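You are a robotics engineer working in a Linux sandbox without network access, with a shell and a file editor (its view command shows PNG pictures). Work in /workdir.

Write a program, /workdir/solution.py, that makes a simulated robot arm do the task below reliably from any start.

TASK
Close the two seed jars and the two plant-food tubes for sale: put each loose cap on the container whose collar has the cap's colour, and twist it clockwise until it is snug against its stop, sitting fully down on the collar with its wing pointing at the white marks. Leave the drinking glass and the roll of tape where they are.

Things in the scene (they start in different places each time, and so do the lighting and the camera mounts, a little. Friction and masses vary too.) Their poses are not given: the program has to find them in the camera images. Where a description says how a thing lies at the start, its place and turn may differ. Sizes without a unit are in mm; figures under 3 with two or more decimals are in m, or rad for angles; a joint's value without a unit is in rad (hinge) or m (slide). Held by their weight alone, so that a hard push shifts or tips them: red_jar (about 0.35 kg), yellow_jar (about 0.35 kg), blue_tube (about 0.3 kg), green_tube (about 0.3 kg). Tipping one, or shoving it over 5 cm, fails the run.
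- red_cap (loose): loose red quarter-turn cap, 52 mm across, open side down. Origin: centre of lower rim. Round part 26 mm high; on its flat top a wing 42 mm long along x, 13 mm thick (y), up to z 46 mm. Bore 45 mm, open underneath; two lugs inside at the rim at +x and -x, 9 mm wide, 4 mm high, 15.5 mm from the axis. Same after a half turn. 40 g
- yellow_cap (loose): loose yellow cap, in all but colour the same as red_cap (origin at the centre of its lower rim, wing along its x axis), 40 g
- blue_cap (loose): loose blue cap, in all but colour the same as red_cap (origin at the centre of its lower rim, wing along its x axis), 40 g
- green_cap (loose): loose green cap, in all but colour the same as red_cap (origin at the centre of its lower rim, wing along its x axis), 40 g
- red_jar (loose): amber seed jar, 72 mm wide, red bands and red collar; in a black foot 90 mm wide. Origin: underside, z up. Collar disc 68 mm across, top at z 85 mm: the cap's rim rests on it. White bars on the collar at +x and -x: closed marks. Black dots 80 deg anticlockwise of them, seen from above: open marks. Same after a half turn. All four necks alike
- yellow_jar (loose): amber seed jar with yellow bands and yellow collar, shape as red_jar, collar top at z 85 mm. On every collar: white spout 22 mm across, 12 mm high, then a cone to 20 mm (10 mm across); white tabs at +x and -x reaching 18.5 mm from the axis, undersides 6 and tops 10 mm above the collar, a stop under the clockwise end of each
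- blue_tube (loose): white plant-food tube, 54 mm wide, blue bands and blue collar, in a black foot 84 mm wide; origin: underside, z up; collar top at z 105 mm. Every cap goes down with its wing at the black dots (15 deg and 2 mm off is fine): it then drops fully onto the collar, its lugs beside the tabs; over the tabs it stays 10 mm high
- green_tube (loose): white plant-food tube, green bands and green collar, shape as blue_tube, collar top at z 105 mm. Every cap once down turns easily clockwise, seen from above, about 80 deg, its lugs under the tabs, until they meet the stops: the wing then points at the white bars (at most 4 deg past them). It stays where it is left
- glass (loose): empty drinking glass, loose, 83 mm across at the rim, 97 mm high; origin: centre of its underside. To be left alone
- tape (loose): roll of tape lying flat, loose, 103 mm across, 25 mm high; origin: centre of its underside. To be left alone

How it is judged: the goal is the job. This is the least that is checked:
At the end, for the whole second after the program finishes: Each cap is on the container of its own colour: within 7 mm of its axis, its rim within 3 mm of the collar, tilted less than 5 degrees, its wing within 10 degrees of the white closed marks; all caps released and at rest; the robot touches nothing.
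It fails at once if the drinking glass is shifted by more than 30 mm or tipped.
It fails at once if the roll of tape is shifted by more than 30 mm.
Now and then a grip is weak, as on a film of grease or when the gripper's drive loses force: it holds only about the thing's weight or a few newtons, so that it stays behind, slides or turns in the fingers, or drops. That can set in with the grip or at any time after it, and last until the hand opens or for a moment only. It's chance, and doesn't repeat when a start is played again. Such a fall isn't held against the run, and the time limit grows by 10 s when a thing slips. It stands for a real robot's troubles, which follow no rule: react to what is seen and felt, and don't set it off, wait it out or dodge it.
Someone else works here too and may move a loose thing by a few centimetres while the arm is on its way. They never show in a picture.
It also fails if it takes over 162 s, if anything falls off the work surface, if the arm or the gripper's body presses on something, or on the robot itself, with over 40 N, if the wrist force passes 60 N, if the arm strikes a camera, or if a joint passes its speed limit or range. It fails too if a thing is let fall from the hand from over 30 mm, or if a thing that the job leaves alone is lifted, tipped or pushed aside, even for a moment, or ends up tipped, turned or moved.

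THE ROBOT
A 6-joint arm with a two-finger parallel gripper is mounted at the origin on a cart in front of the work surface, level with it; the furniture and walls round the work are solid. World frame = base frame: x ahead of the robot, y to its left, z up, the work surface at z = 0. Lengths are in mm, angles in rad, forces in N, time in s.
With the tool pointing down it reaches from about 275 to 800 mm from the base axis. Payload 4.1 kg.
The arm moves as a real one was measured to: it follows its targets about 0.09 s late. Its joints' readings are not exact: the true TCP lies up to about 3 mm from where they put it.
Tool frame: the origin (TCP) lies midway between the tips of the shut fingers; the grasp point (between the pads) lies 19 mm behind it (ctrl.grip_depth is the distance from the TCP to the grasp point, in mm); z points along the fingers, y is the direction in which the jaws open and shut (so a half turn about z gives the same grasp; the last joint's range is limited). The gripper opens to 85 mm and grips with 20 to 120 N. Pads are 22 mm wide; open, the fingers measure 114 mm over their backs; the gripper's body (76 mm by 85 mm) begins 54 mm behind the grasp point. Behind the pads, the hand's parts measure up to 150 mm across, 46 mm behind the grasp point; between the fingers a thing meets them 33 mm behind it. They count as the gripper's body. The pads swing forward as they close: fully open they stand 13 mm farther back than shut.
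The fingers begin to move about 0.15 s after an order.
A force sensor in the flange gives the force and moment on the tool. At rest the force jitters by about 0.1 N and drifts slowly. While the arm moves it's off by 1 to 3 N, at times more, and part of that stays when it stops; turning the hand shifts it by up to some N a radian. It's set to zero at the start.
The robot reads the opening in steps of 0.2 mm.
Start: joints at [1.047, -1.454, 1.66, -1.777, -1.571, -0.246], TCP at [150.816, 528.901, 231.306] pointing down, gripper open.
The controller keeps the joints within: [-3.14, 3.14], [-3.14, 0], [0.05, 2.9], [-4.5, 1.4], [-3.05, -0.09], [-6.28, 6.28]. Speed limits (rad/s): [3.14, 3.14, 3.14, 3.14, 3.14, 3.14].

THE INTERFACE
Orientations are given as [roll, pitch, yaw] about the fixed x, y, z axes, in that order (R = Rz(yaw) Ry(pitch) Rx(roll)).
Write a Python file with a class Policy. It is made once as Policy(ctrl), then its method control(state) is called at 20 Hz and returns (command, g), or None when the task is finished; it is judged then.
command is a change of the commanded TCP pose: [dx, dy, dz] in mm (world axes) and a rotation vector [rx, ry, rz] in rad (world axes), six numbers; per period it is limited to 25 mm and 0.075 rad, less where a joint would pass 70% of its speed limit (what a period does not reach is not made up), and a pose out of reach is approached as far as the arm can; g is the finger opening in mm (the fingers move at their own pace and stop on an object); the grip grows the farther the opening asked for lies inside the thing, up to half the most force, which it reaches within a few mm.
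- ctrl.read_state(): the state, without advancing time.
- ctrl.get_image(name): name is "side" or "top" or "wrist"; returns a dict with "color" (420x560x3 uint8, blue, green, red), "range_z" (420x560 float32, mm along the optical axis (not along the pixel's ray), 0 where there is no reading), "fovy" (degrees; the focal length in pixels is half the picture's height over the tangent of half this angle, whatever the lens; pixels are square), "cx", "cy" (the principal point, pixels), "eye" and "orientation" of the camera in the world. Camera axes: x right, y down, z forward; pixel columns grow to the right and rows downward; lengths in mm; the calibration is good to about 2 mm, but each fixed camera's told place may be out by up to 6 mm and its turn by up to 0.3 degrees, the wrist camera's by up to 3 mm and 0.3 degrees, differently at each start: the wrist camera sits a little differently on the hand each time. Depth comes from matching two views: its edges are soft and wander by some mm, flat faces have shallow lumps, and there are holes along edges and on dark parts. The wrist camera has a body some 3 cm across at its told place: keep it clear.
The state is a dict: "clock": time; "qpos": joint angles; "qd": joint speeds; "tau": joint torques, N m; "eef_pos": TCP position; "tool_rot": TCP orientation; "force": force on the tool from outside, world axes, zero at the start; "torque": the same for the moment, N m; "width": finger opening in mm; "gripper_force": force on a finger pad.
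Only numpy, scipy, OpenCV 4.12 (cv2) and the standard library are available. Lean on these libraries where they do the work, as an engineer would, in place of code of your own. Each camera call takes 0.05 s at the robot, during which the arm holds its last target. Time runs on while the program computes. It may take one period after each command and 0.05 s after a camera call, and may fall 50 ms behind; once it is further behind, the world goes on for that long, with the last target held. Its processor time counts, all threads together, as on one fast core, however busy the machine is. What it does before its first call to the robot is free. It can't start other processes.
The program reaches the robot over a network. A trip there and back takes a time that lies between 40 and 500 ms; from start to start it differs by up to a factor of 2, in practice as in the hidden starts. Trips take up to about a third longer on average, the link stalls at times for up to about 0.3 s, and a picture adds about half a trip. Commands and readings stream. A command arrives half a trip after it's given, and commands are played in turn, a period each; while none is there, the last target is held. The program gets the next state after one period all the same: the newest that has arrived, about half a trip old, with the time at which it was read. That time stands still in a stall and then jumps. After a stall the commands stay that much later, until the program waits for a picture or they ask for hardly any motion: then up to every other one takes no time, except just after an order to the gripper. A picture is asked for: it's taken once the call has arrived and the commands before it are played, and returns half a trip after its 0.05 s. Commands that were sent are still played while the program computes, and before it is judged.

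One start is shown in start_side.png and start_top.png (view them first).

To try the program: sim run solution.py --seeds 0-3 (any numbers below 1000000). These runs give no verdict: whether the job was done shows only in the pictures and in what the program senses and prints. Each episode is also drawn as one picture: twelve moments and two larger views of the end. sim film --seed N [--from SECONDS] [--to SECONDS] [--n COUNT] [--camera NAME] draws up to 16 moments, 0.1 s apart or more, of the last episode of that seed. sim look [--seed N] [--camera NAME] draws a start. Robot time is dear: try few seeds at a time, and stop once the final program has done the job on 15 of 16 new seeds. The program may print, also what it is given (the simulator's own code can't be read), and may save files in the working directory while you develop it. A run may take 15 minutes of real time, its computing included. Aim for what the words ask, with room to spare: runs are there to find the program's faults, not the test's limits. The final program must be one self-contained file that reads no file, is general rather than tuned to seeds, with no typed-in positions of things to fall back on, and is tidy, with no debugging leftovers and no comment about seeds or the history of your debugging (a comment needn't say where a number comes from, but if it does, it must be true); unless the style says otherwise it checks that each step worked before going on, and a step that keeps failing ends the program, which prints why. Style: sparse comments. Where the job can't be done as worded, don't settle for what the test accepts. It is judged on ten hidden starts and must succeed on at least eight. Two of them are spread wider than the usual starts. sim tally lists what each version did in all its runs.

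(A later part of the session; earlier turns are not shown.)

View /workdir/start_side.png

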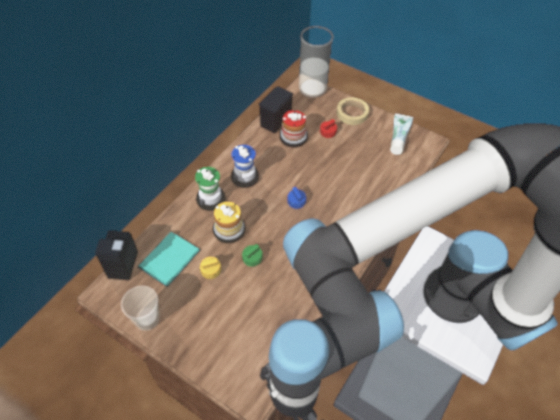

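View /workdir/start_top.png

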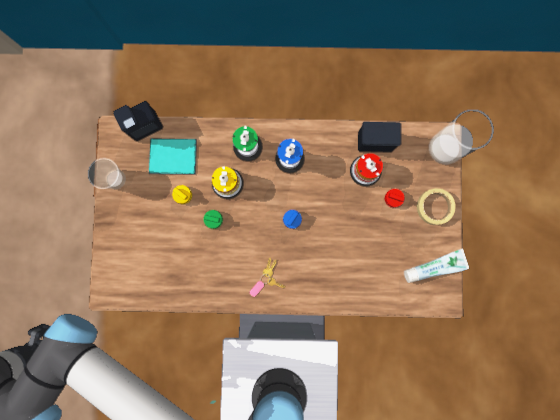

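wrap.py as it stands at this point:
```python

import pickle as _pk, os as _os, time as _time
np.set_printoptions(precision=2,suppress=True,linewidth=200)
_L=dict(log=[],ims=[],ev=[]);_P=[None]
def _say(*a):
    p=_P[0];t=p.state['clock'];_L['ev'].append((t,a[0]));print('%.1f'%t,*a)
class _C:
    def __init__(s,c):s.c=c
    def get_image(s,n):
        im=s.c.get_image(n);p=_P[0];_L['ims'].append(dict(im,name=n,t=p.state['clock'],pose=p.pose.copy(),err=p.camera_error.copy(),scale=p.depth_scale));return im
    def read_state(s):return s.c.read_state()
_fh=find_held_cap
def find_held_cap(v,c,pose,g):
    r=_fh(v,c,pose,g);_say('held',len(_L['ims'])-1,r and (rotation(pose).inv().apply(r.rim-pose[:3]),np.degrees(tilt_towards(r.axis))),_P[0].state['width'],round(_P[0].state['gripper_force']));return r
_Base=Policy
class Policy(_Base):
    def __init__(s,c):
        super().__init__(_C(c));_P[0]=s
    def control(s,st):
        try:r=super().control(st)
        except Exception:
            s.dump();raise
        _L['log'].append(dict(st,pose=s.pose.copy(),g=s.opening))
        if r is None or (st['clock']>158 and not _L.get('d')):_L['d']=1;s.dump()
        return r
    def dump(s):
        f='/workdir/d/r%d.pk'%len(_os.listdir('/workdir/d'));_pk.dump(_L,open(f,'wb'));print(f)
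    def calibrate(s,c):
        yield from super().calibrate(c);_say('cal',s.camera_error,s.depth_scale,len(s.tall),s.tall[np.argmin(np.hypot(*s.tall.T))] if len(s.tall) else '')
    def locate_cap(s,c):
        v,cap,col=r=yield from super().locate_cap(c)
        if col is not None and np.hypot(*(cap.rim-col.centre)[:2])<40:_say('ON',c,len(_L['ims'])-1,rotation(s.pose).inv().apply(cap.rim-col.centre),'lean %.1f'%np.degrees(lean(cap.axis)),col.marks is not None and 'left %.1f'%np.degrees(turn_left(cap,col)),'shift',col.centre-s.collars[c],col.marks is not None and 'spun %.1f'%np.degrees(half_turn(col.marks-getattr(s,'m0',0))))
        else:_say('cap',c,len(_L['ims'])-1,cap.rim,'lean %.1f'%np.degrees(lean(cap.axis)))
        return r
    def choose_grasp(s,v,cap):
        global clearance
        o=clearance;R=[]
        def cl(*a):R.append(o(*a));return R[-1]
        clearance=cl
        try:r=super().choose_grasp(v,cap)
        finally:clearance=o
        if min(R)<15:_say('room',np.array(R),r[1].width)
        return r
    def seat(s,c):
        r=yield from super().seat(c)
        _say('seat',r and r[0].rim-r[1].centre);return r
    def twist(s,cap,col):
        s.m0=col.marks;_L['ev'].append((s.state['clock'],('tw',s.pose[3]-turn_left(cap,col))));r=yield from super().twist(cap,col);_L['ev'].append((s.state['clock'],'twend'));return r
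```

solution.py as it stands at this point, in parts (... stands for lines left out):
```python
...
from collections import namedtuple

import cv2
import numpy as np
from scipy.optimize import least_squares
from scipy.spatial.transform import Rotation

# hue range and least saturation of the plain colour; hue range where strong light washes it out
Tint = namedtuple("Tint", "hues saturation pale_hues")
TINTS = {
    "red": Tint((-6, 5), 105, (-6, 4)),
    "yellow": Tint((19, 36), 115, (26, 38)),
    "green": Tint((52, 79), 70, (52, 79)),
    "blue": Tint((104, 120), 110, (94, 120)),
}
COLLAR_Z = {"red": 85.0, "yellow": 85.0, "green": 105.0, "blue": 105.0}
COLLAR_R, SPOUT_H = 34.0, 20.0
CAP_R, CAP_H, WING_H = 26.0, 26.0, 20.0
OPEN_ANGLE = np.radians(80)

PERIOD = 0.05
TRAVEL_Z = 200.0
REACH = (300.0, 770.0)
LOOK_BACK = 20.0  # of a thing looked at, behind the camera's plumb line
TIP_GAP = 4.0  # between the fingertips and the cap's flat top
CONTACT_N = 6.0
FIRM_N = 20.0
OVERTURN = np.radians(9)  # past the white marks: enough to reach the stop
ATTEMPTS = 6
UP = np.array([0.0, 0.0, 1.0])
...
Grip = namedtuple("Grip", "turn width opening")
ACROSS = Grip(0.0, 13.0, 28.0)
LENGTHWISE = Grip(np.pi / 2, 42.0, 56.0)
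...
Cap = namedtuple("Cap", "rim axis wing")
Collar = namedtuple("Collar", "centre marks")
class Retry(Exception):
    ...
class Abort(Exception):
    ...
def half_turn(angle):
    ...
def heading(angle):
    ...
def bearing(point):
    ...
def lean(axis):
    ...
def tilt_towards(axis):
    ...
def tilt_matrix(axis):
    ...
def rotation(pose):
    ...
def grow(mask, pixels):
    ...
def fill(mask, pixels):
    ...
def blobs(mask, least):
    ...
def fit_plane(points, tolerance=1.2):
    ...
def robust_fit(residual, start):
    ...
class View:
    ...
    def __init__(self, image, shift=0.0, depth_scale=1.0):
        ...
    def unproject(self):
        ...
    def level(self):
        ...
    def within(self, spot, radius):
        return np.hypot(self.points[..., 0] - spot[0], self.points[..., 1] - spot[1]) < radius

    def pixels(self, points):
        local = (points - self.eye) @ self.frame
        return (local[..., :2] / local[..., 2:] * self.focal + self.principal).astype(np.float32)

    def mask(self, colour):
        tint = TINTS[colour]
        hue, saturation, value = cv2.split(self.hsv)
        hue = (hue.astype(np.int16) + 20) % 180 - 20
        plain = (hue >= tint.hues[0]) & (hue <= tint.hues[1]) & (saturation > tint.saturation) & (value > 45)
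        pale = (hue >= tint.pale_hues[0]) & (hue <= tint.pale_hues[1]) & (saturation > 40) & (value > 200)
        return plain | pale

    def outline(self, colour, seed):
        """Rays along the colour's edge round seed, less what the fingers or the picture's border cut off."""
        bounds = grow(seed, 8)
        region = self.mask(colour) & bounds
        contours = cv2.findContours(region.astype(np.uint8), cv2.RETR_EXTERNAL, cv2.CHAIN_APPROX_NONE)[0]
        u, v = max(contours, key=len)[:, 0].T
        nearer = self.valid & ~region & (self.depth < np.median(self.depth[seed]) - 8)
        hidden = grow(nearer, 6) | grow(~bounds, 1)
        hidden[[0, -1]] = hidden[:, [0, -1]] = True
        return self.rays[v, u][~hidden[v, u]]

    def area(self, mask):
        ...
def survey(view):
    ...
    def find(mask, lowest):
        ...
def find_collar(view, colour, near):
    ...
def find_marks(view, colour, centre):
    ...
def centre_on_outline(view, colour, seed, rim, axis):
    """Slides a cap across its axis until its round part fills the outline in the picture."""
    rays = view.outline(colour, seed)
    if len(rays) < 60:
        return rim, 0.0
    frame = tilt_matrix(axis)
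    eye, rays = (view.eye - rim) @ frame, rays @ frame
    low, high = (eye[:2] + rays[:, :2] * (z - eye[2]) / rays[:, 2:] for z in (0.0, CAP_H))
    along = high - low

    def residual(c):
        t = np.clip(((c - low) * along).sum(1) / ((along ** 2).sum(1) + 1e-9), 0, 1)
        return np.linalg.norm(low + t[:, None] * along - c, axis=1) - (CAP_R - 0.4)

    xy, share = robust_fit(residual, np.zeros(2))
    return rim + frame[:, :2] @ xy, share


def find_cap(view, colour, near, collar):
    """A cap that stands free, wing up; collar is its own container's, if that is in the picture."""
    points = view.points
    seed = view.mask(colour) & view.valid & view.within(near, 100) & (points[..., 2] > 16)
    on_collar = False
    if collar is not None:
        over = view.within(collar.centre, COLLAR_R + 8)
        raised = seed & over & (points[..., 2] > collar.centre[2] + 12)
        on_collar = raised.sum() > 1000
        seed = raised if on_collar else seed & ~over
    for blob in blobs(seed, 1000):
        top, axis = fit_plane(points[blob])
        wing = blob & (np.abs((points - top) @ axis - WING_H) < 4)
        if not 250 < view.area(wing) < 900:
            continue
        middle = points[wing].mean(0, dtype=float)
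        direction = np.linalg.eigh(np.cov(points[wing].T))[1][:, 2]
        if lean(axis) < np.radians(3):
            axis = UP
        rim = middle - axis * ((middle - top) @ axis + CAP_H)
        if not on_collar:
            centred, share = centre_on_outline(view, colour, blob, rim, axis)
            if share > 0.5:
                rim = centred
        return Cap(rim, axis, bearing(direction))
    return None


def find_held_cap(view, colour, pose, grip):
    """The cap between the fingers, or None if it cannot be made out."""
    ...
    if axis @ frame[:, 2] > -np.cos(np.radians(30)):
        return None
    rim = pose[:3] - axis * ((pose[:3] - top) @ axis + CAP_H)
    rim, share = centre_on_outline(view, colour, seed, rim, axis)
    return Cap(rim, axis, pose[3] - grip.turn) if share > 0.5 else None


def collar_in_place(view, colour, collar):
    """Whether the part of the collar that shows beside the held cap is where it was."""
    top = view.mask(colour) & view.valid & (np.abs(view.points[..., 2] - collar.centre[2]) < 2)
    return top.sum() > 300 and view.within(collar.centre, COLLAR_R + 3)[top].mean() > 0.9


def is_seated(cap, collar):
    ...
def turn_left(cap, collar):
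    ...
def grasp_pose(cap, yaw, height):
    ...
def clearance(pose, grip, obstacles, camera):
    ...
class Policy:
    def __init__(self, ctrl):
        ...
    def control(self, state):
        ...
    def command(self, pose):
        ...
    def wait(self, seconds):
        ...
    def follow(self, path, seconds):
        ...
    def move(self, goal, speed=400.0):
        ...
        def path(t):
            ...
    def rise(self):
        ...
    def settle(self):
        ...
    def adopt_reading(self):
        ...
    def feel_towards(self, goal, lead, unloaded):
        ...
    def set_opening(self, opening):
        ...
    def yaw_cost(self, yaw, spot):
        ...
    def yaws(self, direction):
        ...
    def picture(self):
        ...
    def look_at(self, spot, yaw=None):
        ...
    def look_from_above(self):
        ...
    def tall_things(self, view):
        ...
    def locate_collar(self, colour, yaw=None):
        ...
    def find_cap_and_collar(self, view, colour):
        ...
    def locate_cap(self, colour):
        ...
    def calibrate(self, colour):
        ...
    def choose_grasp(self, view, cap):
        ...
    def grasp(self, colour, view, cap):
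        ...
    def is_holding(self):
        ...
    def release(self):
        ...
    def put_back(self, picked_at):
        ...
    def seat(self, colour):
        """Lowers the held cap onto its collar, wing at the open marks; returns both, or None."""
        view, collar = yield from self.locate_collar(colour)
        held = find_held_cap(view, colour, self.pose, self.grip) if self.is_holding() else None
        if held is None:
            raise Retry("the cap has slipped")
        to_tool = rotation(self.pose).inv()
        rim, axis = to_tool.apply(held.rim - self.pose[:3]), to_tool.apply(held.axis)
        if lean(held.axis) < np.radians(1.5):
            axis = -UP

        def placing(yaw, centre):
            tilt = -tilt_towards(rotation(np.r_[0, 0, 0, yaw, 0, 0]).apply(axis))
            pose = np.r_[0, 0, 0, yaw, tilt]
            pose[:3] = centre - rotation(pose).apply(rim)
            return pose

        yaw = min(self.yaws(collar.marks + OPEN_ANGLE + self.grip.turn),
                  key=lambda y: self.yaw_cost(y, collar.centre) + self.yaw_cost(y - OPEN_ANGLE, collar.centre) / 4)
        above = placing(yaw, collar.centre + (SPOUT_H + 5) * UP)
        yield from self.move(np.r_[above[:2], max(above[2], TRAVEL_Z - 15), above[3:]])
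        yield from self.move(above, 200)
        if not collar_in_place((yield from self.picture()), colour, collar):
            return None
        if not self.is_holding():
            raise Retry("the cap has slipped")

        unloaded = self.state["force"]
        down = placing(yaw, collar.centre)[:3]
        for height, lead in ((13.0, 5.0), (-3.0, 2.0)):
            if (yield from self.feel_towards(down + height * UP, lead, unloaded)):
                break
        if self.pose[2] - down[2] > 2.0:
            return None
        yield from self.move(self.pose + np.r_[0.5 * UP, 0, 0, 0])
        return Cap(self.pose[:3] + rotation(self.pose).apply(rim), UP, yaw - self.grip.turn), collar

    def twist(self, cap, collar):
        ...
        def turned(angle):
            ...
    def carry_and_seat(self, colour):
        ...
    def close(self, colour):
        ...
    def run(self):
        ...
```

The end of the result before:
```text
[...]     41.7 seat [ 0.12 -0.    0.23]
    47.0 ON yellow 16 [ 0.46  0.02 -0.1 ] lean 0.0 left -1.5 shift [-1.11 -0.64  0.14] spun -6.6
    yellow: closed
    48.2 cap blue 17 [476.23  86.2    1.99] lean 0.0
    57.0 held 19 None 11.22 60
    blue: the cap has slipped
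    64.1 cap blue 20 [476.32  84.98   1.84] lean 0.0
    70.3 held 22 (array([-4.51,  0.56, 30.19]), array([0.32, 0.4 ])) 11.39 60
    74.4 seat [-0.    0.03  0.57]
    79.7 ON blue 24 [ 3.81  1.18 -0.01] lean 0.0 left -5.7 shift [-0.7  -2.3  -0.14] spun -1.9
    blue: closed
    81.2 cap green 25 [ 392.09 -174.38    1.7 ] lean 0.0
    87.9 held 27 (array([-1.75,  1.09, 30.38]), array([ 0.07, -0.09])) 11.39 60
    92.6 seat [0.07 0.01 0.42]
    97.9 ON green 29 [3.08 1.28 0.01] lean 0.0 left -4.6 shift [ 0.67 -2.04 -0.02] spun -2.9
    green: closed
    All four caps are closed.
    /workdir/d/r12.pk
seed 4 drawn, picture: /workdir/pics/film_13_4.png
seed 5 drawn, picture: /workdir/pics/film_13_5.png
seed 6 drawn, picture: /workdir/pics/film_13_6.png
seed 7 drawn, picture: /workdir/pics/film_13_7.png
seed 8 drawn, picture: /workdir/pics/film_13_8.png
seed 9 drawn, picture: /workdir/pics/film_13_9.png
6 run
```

```bash
cd /workdir; cat > a.py <<'E'
import cv2,numpy as np,pickle,time,solution as S
from solution import *
np.set_printoptions(precision=2,suppress=True,linewidth=200)
out=[]
V=lambda im:View(im,rotation(im['pose']).apply(im['err']),im['scale']).level()
for f,i,c,g in (('r12',19,'blue',ACROSS),('r12',22,'blue',ACROSS),('r12',27,'green',ACROSS),('r10',19,'blue',ACROSS)):
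    im=pickle.load(open('d/%s.pk'%f,'rb'))['ims'][i];v=V(im);o=v.outline;R=[]
    v.outline=lambda *a:(R.append(o(*a)),R[-1])[1]
    h=find_held_cap(v,c,im['pose'],g);k=find_collar(v,c,im['pose'][:3]+rotation(im['pose']).apply([56,15,0]))
    print(v.hsv[225:240:4,240:250:5].reshape(-1,3).tolist(),h and rotation(im['pose']).inv().apply(h.rim-im['pose'][:3]))
    a=cv2.resize(im['color'],None,fx=3,fy=3,interpolation=0);C=np.array([heading(t) for t in np.linspace(0,6.28,90)])
    for P,col in [(v.eye+r,(255,255,255)) for r in R]+([(h.rim+26*C,(255,0,255)),(h.rim+26*C+26*UP,(255,255,0))] if h else [])+[(k.centre+34*C,(255,0,255))]:
        for p in v.pixels(P):cv2.circle(a,(int(p[0]*3+1.5),int(p[1]*3+1.5)),1,col,-1)
    d=cv2.resize(cv2.applyColorMap(np.clip((v.points[...,2]-190)*20,0,255).astype('u1'),cv2.COLORMAP_TURBO),None,fx=3,fy=3,interpolation=0)
    out.append(np.vstack([a[120:1100,500:1050],d[600:1000,500:1050]]))
cv2.imwrite('m.png',np.hstack(out))
E
python3 a.py
```

View /workdir/m.png

```text
[[110, 158, 226], [110, 158, 226], [110, 161, 226], [110, 160, 226], [111, 157, 179], [112, 149, 157], [113, 127, 110], [113, 131, 107]] None
[[110, 154, 228], [110, 155, 229], [110, 157, 227], [110, 157, 227], [110, 160, 226], [110, 160, 227], [114, 129, 103], [113, 130, 104]] [-4.51  0.56 30.19]
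[[62, 107, 133], [62, 110, 132], [62, 110, 130], [62, 112, 128], [62, 108, 132], [64, 114, 130], [59, 100, 94], [58, 100, 92]] [-1.75  1.09 30.38]
[[110, 171, 148], [110, 168, 149], [110, 174, 145], [110, 174, 145], [109, 172, 114], [111, 169, 110], [109, 172, 92], [110, 172, 92]] [-0.74  0.59 30.2 ]
```

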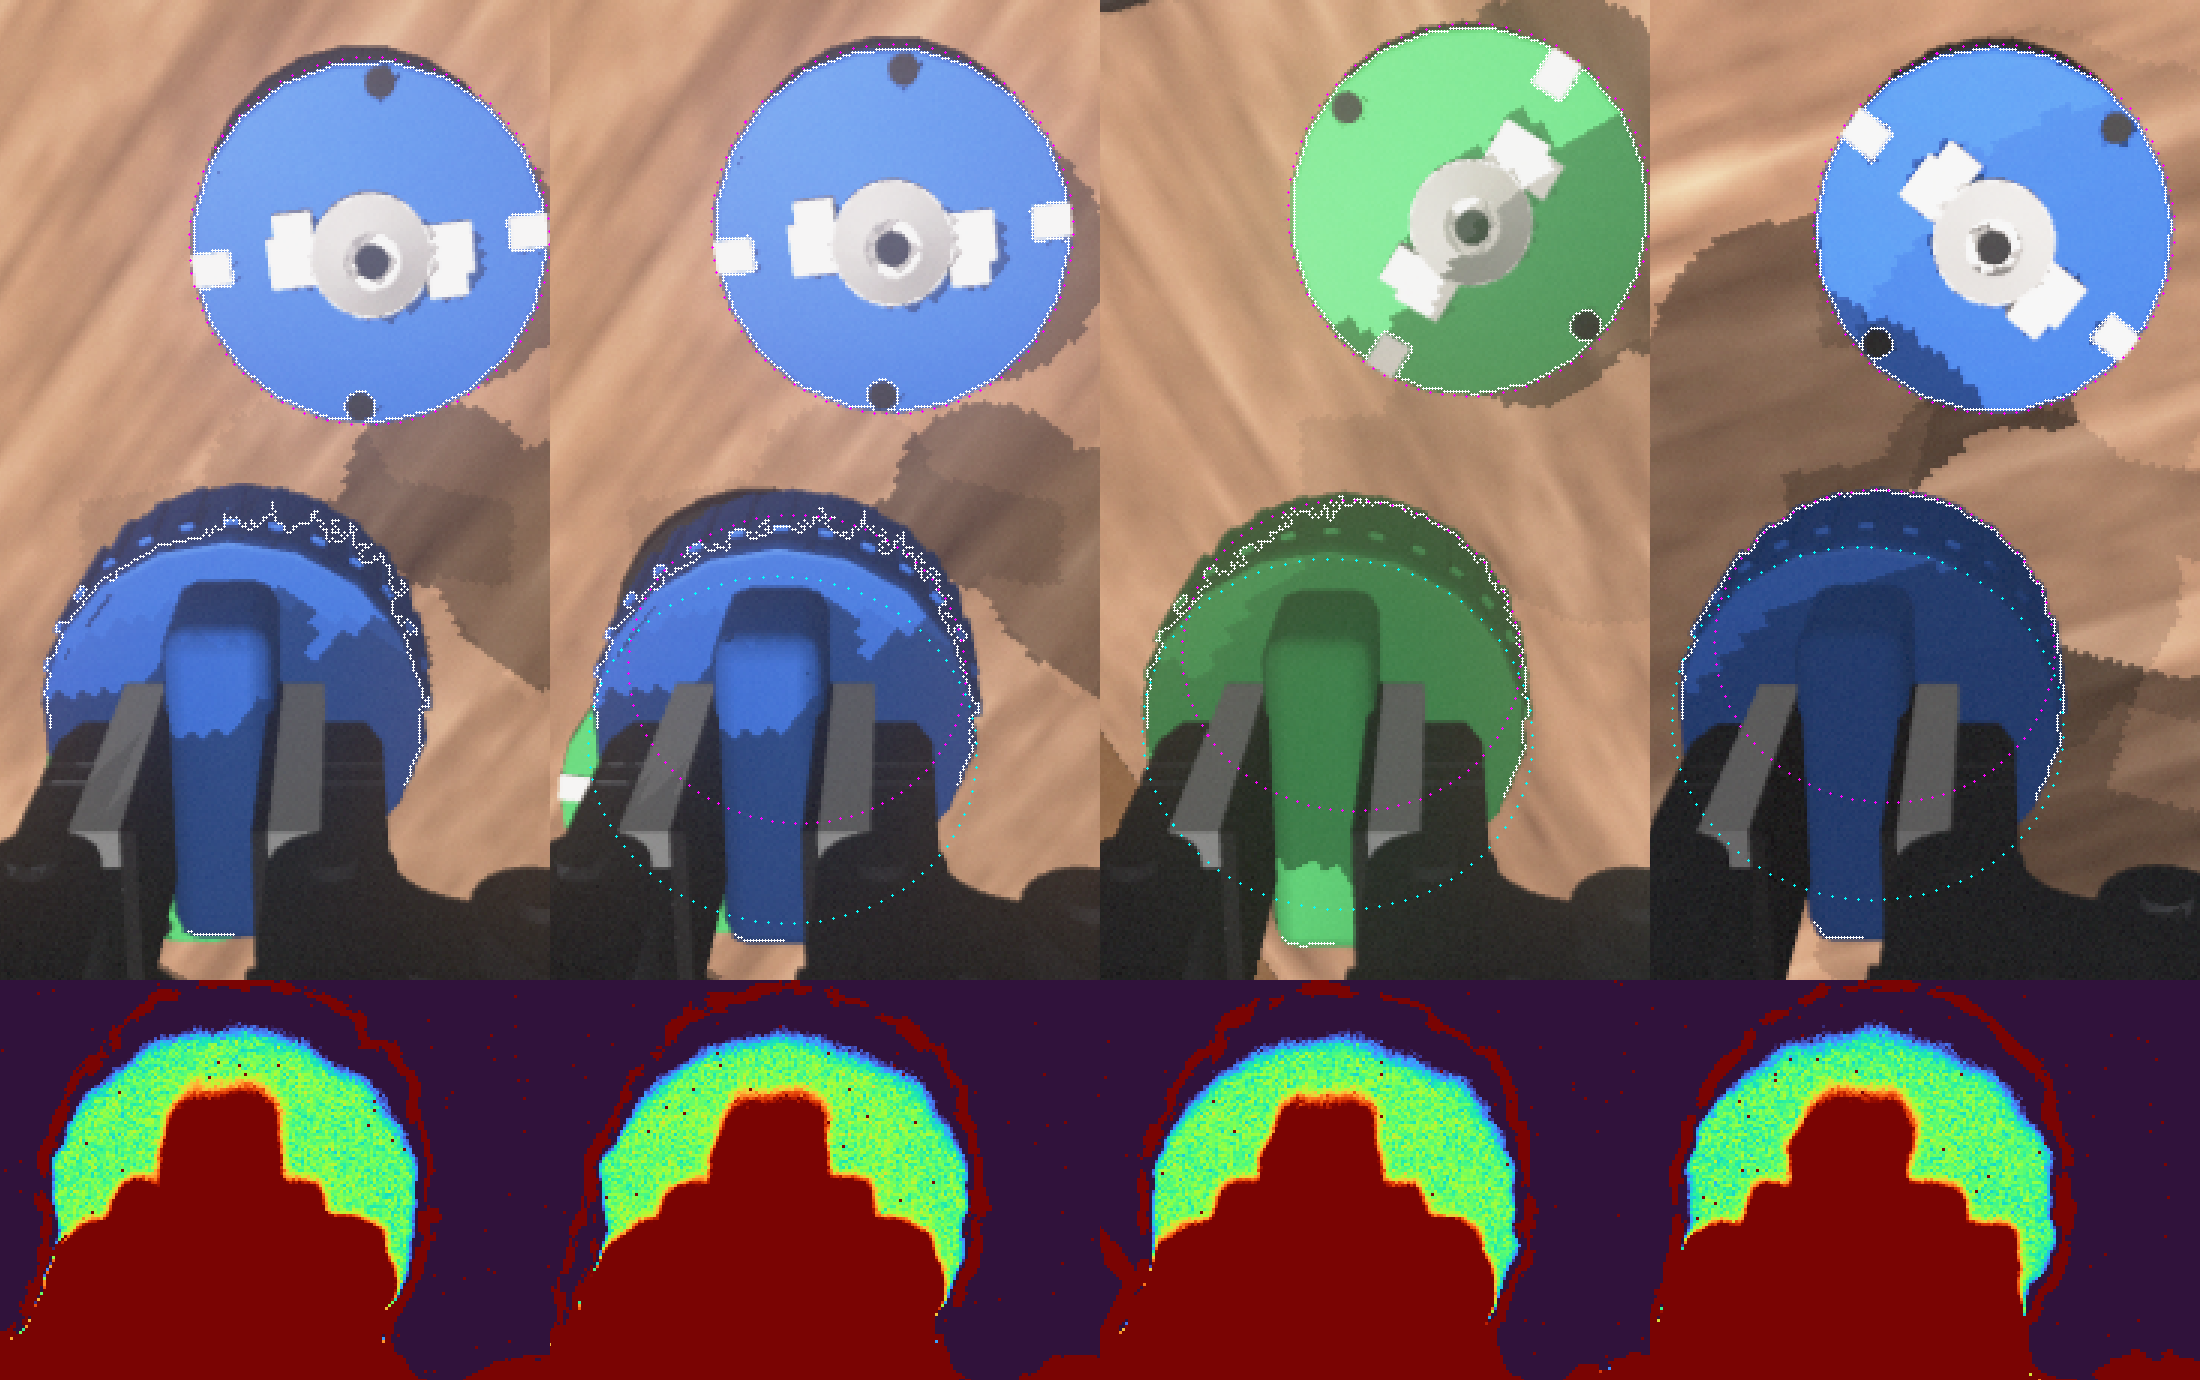

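```bash
cd /workdir; python3 - <<'E'
s=open('solution.py').read()
def R(a,b):
    global s
    assert s.count(a)==1,a
    s=s.replace(a,b)
def B(a,b,new):
    global s
    i=s.index(a);j=s.index(b,i);s=s[:i]+new+s[j:]
B("# hue range and least","COLLAR_Z =",'''# A band is (lowest hue, highest hue, least saturation, least value). Pale is the colour washed out
# by strong light; dull is the colour under glare, and is trusted only next to the other two.
Tint = namedtuple("Tint", "plain pale dull")
TINTS = {
    "red": Tint((-6, 5, 105, 45), (-6, 4, 40, 200), (-15, 5, 70, 45)),
    "yellow": Tint((19, 36, 115, 45), (26, 38, 40, 200), (18, 45, 85, 45)),
    "green": Tint((52, 79, 70, 45), (52, 79, 40, 200), (38, 82, 45, 45)),
    "blue": Tint((104, 120, 110, 45), (94, 120, 40, 200), (104, 135, 55, 55)),
}
''')
B("    def mask(self","    def outline",'''    def band(self, low, high, saturation, value):
        hue = (self.hsv[..., 0].astype(np.int16) + 20) % 180 - 20
        return (hue >= low) & (hue <= high) & (self.hsv[..., 1] > saturation) & (self.hsv[..., 2] > value)

    def mask(self, colour):
        return self.band(*TINTS[colour].plain) | self.band(*TINTS[colour].pale)

''')
R("region = self.mask(colour) & bounds","region = (self.mask(colour) | self.band(*TINTS[colour].dull)) & bounds")
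R("(CAP_R - 0.4)\n","(CAP_R - 0.7)\n")
R('''    if len(rays) < 60:
        return rim, 0.0
''','''    if len(rays) < 60:
        return rim
''')
R('''    return rim + frame[:, :2] @ xy, share
''','''    return rim + frame[:, :2] @ xy if share > 0.65 and np.linalg.norm(xy) < 4 else rim


def flat_top(view, mask):
    """Point and normal of the largest plane in mask, fitted clear of its soft edges."""
    origin, normal = fit_plane(view.points[mask])
    inner = ~grow(~fill(mask & (np.abs((view.points - origin) @ normal) < 1.5), 1), 3) & mask
    return fit_plane(view.points[inner], 2.0) if inner.sum() > 300 else (origin, normal)


def cap_from_depth(view, mask):
    """The cap that these pixels show, or None unless they show a flat top with a wing on it."""
    top, axis = flat_top(view, mask)
    wing = mask & (np.abs((view.points - top) @ axis - WING_H) < 3)
    if not 200 < view.area(wing) < 900:
        return None
    middle = view.points[wing].mean(0, dtype=float)
    direction = np.linalg.eigh(np.cov(view.points[wing].T))[1][:, 2]
    if lean(axis) < np.radians(2.5):
        axis = UP
    return Cap(middle - axis * ((middle - top) @ axis + CAP_H), axis, bearing(direction))
''')
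B("    for blob in blobs(seed, 1000):","def collar_in_place",'''    for blob in blobs(seed, 1000):
        cap = cap_from_depth(view, blob)
        if cap is not None:
            return cap if on_collar else cap._replace(rim=centre_on_outline(view, colour, blob, cap.rim, cap.axis))
    return None


def find_held_cap(view, colour, pose):
    """The cap between the fingers, or None if it cannot be made out or hangs too crooked."""
    local = (view.points - pose[:3]) @ rotation(pose).as_matrix()
    near = view.valid & (np.abs(local - [0, 0, 8]).max(2) < 40)
    seed = near & view.mask(colour)
    cap = cap_from_depth(view, seed) if seed.sum() > 2000 else None
    if cap is None or lean(cap.axis) > np.radians(25):
        return None
    body = seed | near & (local[..., 2] > 5)
    return cap._replace(rim=centre_on_outline(view, colour, body, cap.rim, cap.axis))


''')
R("find_held_cap(view, colour, self.pose, self.grip)","find_held_cap(view, colour, self.pose)")
R('''        if lean(held.axis) < np.radians(1.5):
            axis = -UP
''','')
open('solution.py','w').write(s)
w=open('wrap.py').read()
w=w.replace("(v,c,pose,g)","(v,c,pose)")
open('wrap.py','w').write(w)
E
cat > a.py <<'E'
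import cv2,numpy as np,pickle,time,sys,solution as S
from solution import *
np.set_printoptions(precision=2,suppress=True,linewidth=200)
sh=[];rf=S.robust_fit;ft=S.flat_top;co=S.centre_on_outline
def rf2(res,st):
    r=rf(res,st);sh.append((round(float(r[1]),2),r[0][-2:].round(1).tolist()));return r
def ft2(*a):
    r=ft(*a);sh.append('lean %.1f'%np.degrees(lean(r[1])));return r
S.robust_fit=rf2;S.flat_top=ft2
for f in sys.argv[1:]:
    L=pickle.load(open('d/%s.pk'%f,'rb'));print(f)
    for i,im in enumerate(L['ims']):
        if im['name']=='top':
            if i==1:C,K=survey(View(im))
            continue
        pose=im['pose']
        if i<4 or pose[2]<199:continue
        v=View(im,rotation(pose).apply(im['err']),im.get('scale',1)).level();spot=pose[:3]+rotation(pose).apply([56,15,0])
        w=min(L['log'],key=lambda s:abs(s['clock']-im['t']));sh.clear();o=[]
        for c in TINTS:
            if np.hypot(*(K[c]-spot)[:2])<30:
                k=find_collar(v,c,K[c]);o+=[c]
                if w['g']==0:
                    h=find_held_cap(v,c,pose);o+=['held',h and rotation(pose).inv().apply(h.rim-pose[:3])]
                else:
                    p=find_cap(v,c,K[c],k);o+=['on',p and (rotation(pose).inv().apply(p.rim-k.centre),round(float(np.degrees(turn_left(p,k))),1))]
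            elif np.hypot(*(C[c]-spot)[:2])<30:
                p=find_cap(v,c,C[c],find_collar(v,c,K[c]));o+=[c,'cap',p and p.rim]
        print(i,*o,sh)
E
python3 a.py r2 r5 r6 r7 r8 r9 r10 r11 r12 > o.txt; grep held o.txt; grep -v held o.txt
```

```text
6 red held [-0.04  0.53 30.01] [(0.9, [-105.3, 33.5]), 'lean 0.3', (0.71, [-1.9, 3.2])]
11 green held [-0.04  0.48 29.53] [(0.84, [11.3, 33.5]), 'lean 0.1', (0.71, [-3.3, 1.8])]
16 blue held None [(0.85, [-263.6, 33.4]), 'lean 0.8']
6 blue held [-0.84  0.69 31.53] [(0.84, [102.2, 33.3]), 'lean 0.3', (0.78, [0.4, 3.6])]
11 yellow held [ 0.99  0.73 30.93] [(0.84, [75.6, 33.5]), 'lean 0.4', (0.91, [0.1, 1.0])]
18 green held [-0.56  0.66 30.92] [(0.84, [-155.3, 33.4]), 'lean 0.2', (0.79, [1.4, 3.5])]
23 red held [-0.2   0.51 30.78] [(0.84, [-188.1, 33.3]), 'lean 0.4', (0.85, [3.7, 1.2])]
8 red held [-0.18  0.43 31.11] [(0.86, [-103.1, 33.2]), 'lean 0.2', (0.92, [0.6, 1.1])]
13 blue held [ 3.28 -0.25 30.87] [(0.84, [-25.5, 33.2]), 'lean 0.1', (0.79, [3.4, 2.3])]
18 green held [ 3.12 -0.22 31.04] [(0.85, [-293.5, 33.2]), 'lean 0.3', (0.74, [4.0, -0.5])]
23 yellow held [ 3.7   0.17 31.06] [(0.87, [155.6, 33.3]), 'lean 0.2', (0.8, [-1.4, 4.0])]
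7 red held [ 0.11  0.71 30.47] [(0.87, [-93.9, 33.4]), 'lean 0.3', (0.78, [-3.8, -0.4])]
12 green held [ 0.07  0.02 30.67] [(0.84, [-255.0, 33.3]), 'lean 0.1', (0.76, [-2.1, -3.0])]
17 blue held [-0.    0.07 30.6 ] [(0.85, [-118.5, 33.2]), 'lean 0.1', (0.77, [-2.4, -2.9])]
22 yellow held [ 0.02  0.96 30.75] [(0.84, [55.1, 33.4]), 'lean 0.5', (0.73, [-2.5, 2.4])]
7 yellow held [ 4.4   0.38 30.58] [(0.85, [120.3, 33.4]), 'lean 0.5', (0.78, [-1.5, 4.0])]
12 blue held [ 3.4 -0.2 30.9] [(0.85, [27.7, 33.2]), 'lean 0.2', (0.79, [4.3, -0.1])]
17 red held [ 3.63  0.06 30.98] [(0.86, [-276.1, 33.3]), 'lean 0.3', (0.58, [4.2, 1.4])]
22 green held [ 3.26  0.02 30.92] [(0.84, [-105.9, 33.3]), 'lean 0.4', (0.79, [4.2, 0.4])]
7 red held [ 0.18  0.33 30.05] [(0.87, [160.8, 33.4]), 'lean 0.1', (0.77, [-3.1, -2.4])]
12 yellow held [-0.22  0.59 30.11] [(0.89, [-233.1, 33.5]), 'lean 0.3', (0.77, [-2.8, 2.8])]
17 blue held [ 4.58  0.16 30.05] [(0.89, [-107.5, 33.3]), 'lean 0.0', (0.75, [-3.4, 2.6])]
22 green held [ 0.21  0.53 30.76] [(0.87, [36.2, 33.3]), 'lean 0.1', (0.77, [-0.1, 3.7])]
7 green held [ 0.36  1.04 30.62] [(0.85, [73.5, 33.4]), 'lean 0.7', (0.77, [-2.8, 2.9])]
9 green held [ 5.41  0.12 36.59] [(0.84, [73.6, 33.4]), 'lean 0.5', (0.82, [-0.5, 5.3])]
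14 yellow held [ 4.51 -0.47 30.32] [(0.84, [-260.6, 33.4]), 'lean 0.7', (0.76, [-0.6, -4.0])]
19 blue held [ 4.48  0.1  30.65] [(0.87, [-177.5, 33.3]), 'lean 0.4', (0.74, [-4.5, 0.9])]
24 red held [ 0.22  1.01 30.59] [(0.85, [-9.4, 33.4]), 'lean 0.7', (0.79, [-0.4, 3.8])]
7 blue held [ 3.8   0.05 30.4 ] [(0.85, [-121.4, 33.2]), 'lean 0.2', (0.8, [-3.7, 1.8])]
13 red held [-0.18 -0.4  30.82] [(0.84, [-34.9, 33.3]), 'lean 0.3', (0.91, [0.5, -1.2])]
18 green held [ 0.07  0.2  30.02] [(0.84, [-238.4, 33.3]), 'lean 0.2', (0.81, [-3.6, -0.4])]
23 yellow held [ 0.53  0.59 30.82] [(0.84, [89.0, 33.3]), 'lean 0.3', (0.8, [0.4, 3.7])]
9 red held [-0.41  0.6  30.37] [(0.71, [-208.8, 35.0]), 'lean 0.2', (0.79, [-3.0, 2.5])]
14 yellow held [ 0.2   0.62 30.32] [(0.61, [194.7, 33.5]), 'lean 0.0', (0.83, [0.8, 3.4])]
19 blue held [ 0.6   0.76 30.5 ] [(0.84, [-83.6, 33.3]), 'lean 0.2', (0.8, [-2.6, 3.0])]
22 blue held [-0.15  0.72 30.35] [(0.85, [-83.5, 33.3]), 'lean 0.4', (0.78, [-2.3, 2.5])]
27 green held None [(0.86, [36.1, 33.4]), 'lean 0.4']
r2
4 red cap [544.67 138.61   1.58] ['lean 0.6', (0.88, [-0.3, -0.0])]
8 red on (array([ 0.4 ,  0.14, -0.02]), -0.9) [(0.85, [-104.9, 33.4]), 'lean 0.4']
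9 green cap [ 518.11 -114.82    1.1 ] [(0.66, [11.4, 33.7]), 'lean 0.8', (0.9, [0.1, -0.2])]
13 green on (array([ 1.17,  0.02, -0.04]), -2.2) [(0.87, [11.5, 33.5]), 'lean 0.2']
14 blue cap [347.36 284.6    1.12] ['lean 0.7', (0.94, [0.2, 0.2])]
18 blue on (array([ 1.31,  0.09, -0.04]), -2.7) [(0.86, [-264.4, 33.4]), 'lean 0.3']
19 yellow cap [ 485.02 -254.2     1.3 ] ['lean 0.8', (0.82, [0.6, -0.2])]
21 yellow cap [ 485.11 -253.51    1.49] ['lean 1.6', (0.82, [-1.1, -0.3])]
23 yellow cap [ 485.01 -253.5     1.56] ['lean 0.2', (0.81, [-1.2, 0.1])]
25 yellow cap [ 485.74 -253.83    1.51] ['lean 0.8', (0.78, [0.0, -0.2])]
27 yellow cap [ 485.82 -253.76    1.45] ['lean 0.6', (0.74, [-0.0, 0.2])]
29 yellow cap [ 485.94 -253.84    1.45] ['lean 0.4', (0.77, [-0.5, 0.1])]
31 yellow cap [ 485.75 -253.8     1.53] ['lean 0.5', (0.76, [0.0, 0.1])]
33 yellow cap [ 485.82 -253.77    1.5 ] ['lean 0.8', (0.73, [0.3, 0.1])]
r5
4 blue cap [451.7  194.35   2.3 ] ['lean 0.2', (0.98, [-0.5, -0.4])]
8 blue on (array([ 0.75,  0.01, -0.27]), -2.3) [(0.86, [100.9, 33.3]), 'lean 0.3']
9 yellow cap [539.53 -80.87   2.19] ['lean 0.9', (0.86, [0.6, -0.0])]
13 yellow on (array([ 0.32, -0.69,  0.01]), -1.1) [(0.87, [74.6, 33.4]), 'lean 0.2']
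15 yellow on (array([ 0.86, -0.44, -0.08]), -1.7) [(0.88, [74.4, 33.5]), 'lean 0.1']
16 green cap [438.83   5.06   2.23] ['lean 0.8', (0.97, [-0.2, -0.4])]
20 green on (array([ 1.76, -0.14, -0.13]), -1.8) [(0.87, [-155.6, 33.4]), 'lean 0.1']
21 red cap [ 383.98 -140.76    1.97] [(0.93, [-186.9, 33.7]), 'lean 1.8', (0.94, [-0.4, 0.5])]
25 red on (array([ 1.15, -0.01, -0.09]), -1.7) [(0.87, [-188.2, 33.3]), 'lean 0.6']
r6
4 red cap [520.63  63.11   1.78] ['lean 0.2', (0.97, [-0.8, -0.4])]
6 red cap [536.89  54.01   1.58] ['lean 1.2', (0.97, [0.9, 0.0])]
10 red on (array([0.34, 0.1 , 0.05]), -2.3) [(0.87, [-102.8, 33.2]), 'lean 0.4']
11 blue cap [ 520.77 -182.18    1.66] [(0.69, [-27.1, 33.5]), 'lean 0.3', (0.99, [-0.8, 0.3])]
15 blue on (array([ 0.58, -0.04,  0.08]), -0.4) [(0.87, [-26.1, 33.2]), 'lean 0.0']
16 green cap [ 389.95 -230.03    1.45] [(0.5, [-293.4, 34.6]), 'lean 0.3', (0.95, [0.8, 0.1])]
20 green on (array([ 1.81, -0.38, -0.04]), -1.3) [(0.86, [-293.8, 33.2]), 'lean 0.2']
21 yellow cap [529.51 372.03   1.97] ['lean 0.3', (0.91, [-0.1, 0.7])]
25 yellow on (array([ 1.09, -0.29, -0.11]), -0.6) [(0.86, [155.6, 33.4]), 'lean 0.1']
r7
4 yellow on None [(0.85, [54.6, 33.4])]
5 red cap [503.38  33.71   2.62] ['lean 0.7', (0.94, [-0.2, -0.6])]
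9 red on (array([ 1.71, -0.12, -0.13]), -1.3) [(0.87, [-93.5, 33.4]), 'lean 0.4']
10 green cap [ 439.24 -126.85    2.76] ['lean 0.4', (0.96, [0.9, 0.8])]
14 green on (array([ 1.17, -0.  , -0.12]), -0.9) [(0.86, [-254.8, 33.3]), 'lean 0.4']
15 blue cap [439.15 188.85   2.8 ] ['lean 0.7', (0.98, [0.7, 0.2])]
19 blue on (array([ 1.37, -0.21, -0.17]), -0.9) [(0.86, [-118.6, 33.3]), 'lean 0.1']
20 yellow cap [370.76 248.32   2.68] ['lean 0.7', (0.88, [-0.4, 0.1])]
24 yellow on (array([ 1.43, -0.05, -0.3 ]), -2.0) [(0.86, [54.2, 33.4]), 'lean 0.2']
r8
4 yellow on None [(0.85, [120.4, 33.5]), 'lean 2.0']
5 yellow cap [537.89 223.22   0.4 ] [(0.78, [121.9, 33.6]), 'lean 0.8', (0.88, [-0.2, 1.0])]
9 yellow on (array([ 1.77, -0.47, -0.07]), -2.7) [(0.79, [118.8, 33.5]), 'lean 0.2']
10 blue cap [440.4   65.58   0.33] ['lean 0.5', (0.96, [1.2, -0.0])]
14 blue on (array([ 1.25, -0.17,  0.09]), -1.7) [(0.86, [27.0, 33.3]), 'lean 0.4']
15 red cap [454.49 -22.79   0.47] ['lean 0.5', (0.95, [0.4, 0.3])]
19 red on (array([ 1.63, -0.27, -0.08]), -2.6) [(0.63, [-276.7, 33.4]), 'lean 0.2']
20 green cap [ 413.78 -234.21    0.39] ['lean 0.8', (0.92, [-0.5, -0.2])]
24 green on (array([ 2.13, -0.19,  0.06]), -1.2) [(0.86, [-106.8, 33.3]), 'lean 0.2']
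r9
4 red on None [(0.89, [159.7, 33.5])]
5 red cap [440.   220.89   0.69] ['lean 0.1', (0.97, [-0.9, -0.3])]
9 red on (array([ 1.18, -0.39, -0.04]), -2.0) [(0.86, [160.8, 33.4]), 'lean 0.2']
10 yellow cap [490.4  308.09   0.67] ['lean 0.3', (0.91, [-0.1, 0.2])]
14 yellow on (array([ 0.05, -0.19,  0.08]), -2.7) [(0.85, [-232.8, 33.4]), 'lean 0.5']
15 blue cap [ 528.52 -197.59    0.7 ] [(0.65, [-108.0, 33.5]), 'lean 0.8', (0.94, [-0.7, 0.9])]
19 blue on (array([ 1.91, -0.16,  0.01]), -1.5) [(0.86, [-107.5, 33.3]), 'lean 0.3']
20 green cap [468.83  14.22   0.78] [(0.77, [34.8, 35.0]), 'lean 0.9', (0.96, [-0.4, -0.6])]
24 green on (array([ 1.7, -0. ,  0.2]), -2.0) [(0.86, [35.5, 33.3]), 'lean 0.1']
r10
4 green on None [(0.86, [74.6, 33.3]), 'lean 2.4']
5 green cap [409.58 122.31   1.82] ['lean 0.4', (0.93, [-1.0, 1.1])]
11 green on (array([ 2.16, -0.06,  0.01]), -1.3) [(0.86, [72.2, 33.3]), 'lean 0.5']
12 yellow cap [505.77 181.06   1.77] ['lean 1.2', (0.9, [0.0, -0.1])]
16 yellow on (array([ 0.9 , -0.24, -0.05]), -1.1) [(0.85, [-260.9, 33.4]), 'lean 0.6']
17 blue cap [ 416.01 -134.37    2.07] ['lean 0.3', (0.98, [-1.7, 0.5])]
21 blue on (array([ 4.53,  0.85, -0.02]), -4.6) [(0.81, [-178.7, 33.3]), 'lean 0.4']
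22 red cap [428.35 -12.34   1.66] [(0.89, [-9.8, 35.1]), 'lean 0.6', (0.94, [0.2, -0.4])]
26 red on (array([ 2.28, -0.06, -0.05]), -1.1) [(0.86, [-10.8, 33.4]), 'lean 0.2']
r11
4 yellow on None [(0.92, [90.8, 33.4])]
5 blue cap [485.29 102.68   1.94] ['lean 1.2', (0.98, [-0.5, 0.3])]
9 blue on (array([ 1.  ,  0.14, -0.05]), -1.9) [(0.86, [-121.0, 33.2]), 'lean 0.2']
10 red cap [501.47 -21.07   1.7 ] ['lean 0.2', (0.94, [-0.6, -0.4])]
11 red cap [501.67 -20.97   1.78] ['lean 1.2', (0.97, [-0.5, -0.6])]
15 red on (array([ 0.15,  0.46, -0.08]), -1.8) [(0.87, [-34.5, 33.3]), 'lean 0.3']
16 green cap [474.76 241.81   1.7 ] ['lean 0.5', (0.95, [0.1, 0.1])]
20 green on (array([ 1.3 ,  0.26, -0.08]), -2.2) [(0.86, [-238.3, 33.4]), 'lean 0.2']
21 yellow cap [ 420.34 -322.09    1.86] ['lean 1.0', (0.92, [-0.4, -0.1])]
25 yellow on (array([ 0.99,  0.25, -0.26]), -2.6) [(0.86, [88.0, 33.5]), 'lean 0.0']
r12
4 yellow on None [(0.69, [194.4, 33.6])]
5 red cap [478.13 318.42   2.09] ['lean 0.4', (0.95, [-0.8, 0.7])]
7 red cap [459.08 307.65   2.1 ] ['lean 0.5', (0.95, [0.5, -0.5])]
11 red on (array([ 2.31, -0.07, -0.1 ]), -1.9) [(0.87, [-207.9, 33.3]), 'lean 0.4']
12 yellow cap [ 508.72 -155.93    1.76] ['lean 0.7', (0.91, [-0.4, -0.7])]
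16 yellow on (array([ 0.47, -0.08, -0.13]), -1.6) [(0.85, [194.2, 33.4]), 'lean 0.3']
17 blue cap [476.35  85.83   1.99] ['lean 0.1', (1.0, [0.5, -0.6])]
20 blue cap [476.16  85.26   1.82] ['lean 0.1', (0.97, [-0.3, 0.3])]
24 blue on (array([ 3.82,  1.22, -0.03]), -5.7) [(0.87, [-85.9, 33.2]), 'lean 0.3']
25 green cap [ 392.23 -174.3     1.75] ['lean 0.5', (0.98, [-0.2, 0.0])]
29 green on (array([ 2.98,  1.28, -0.02]), -4.5) [(0.88, [34.0, 33.3]), 'lean 0.5']
```

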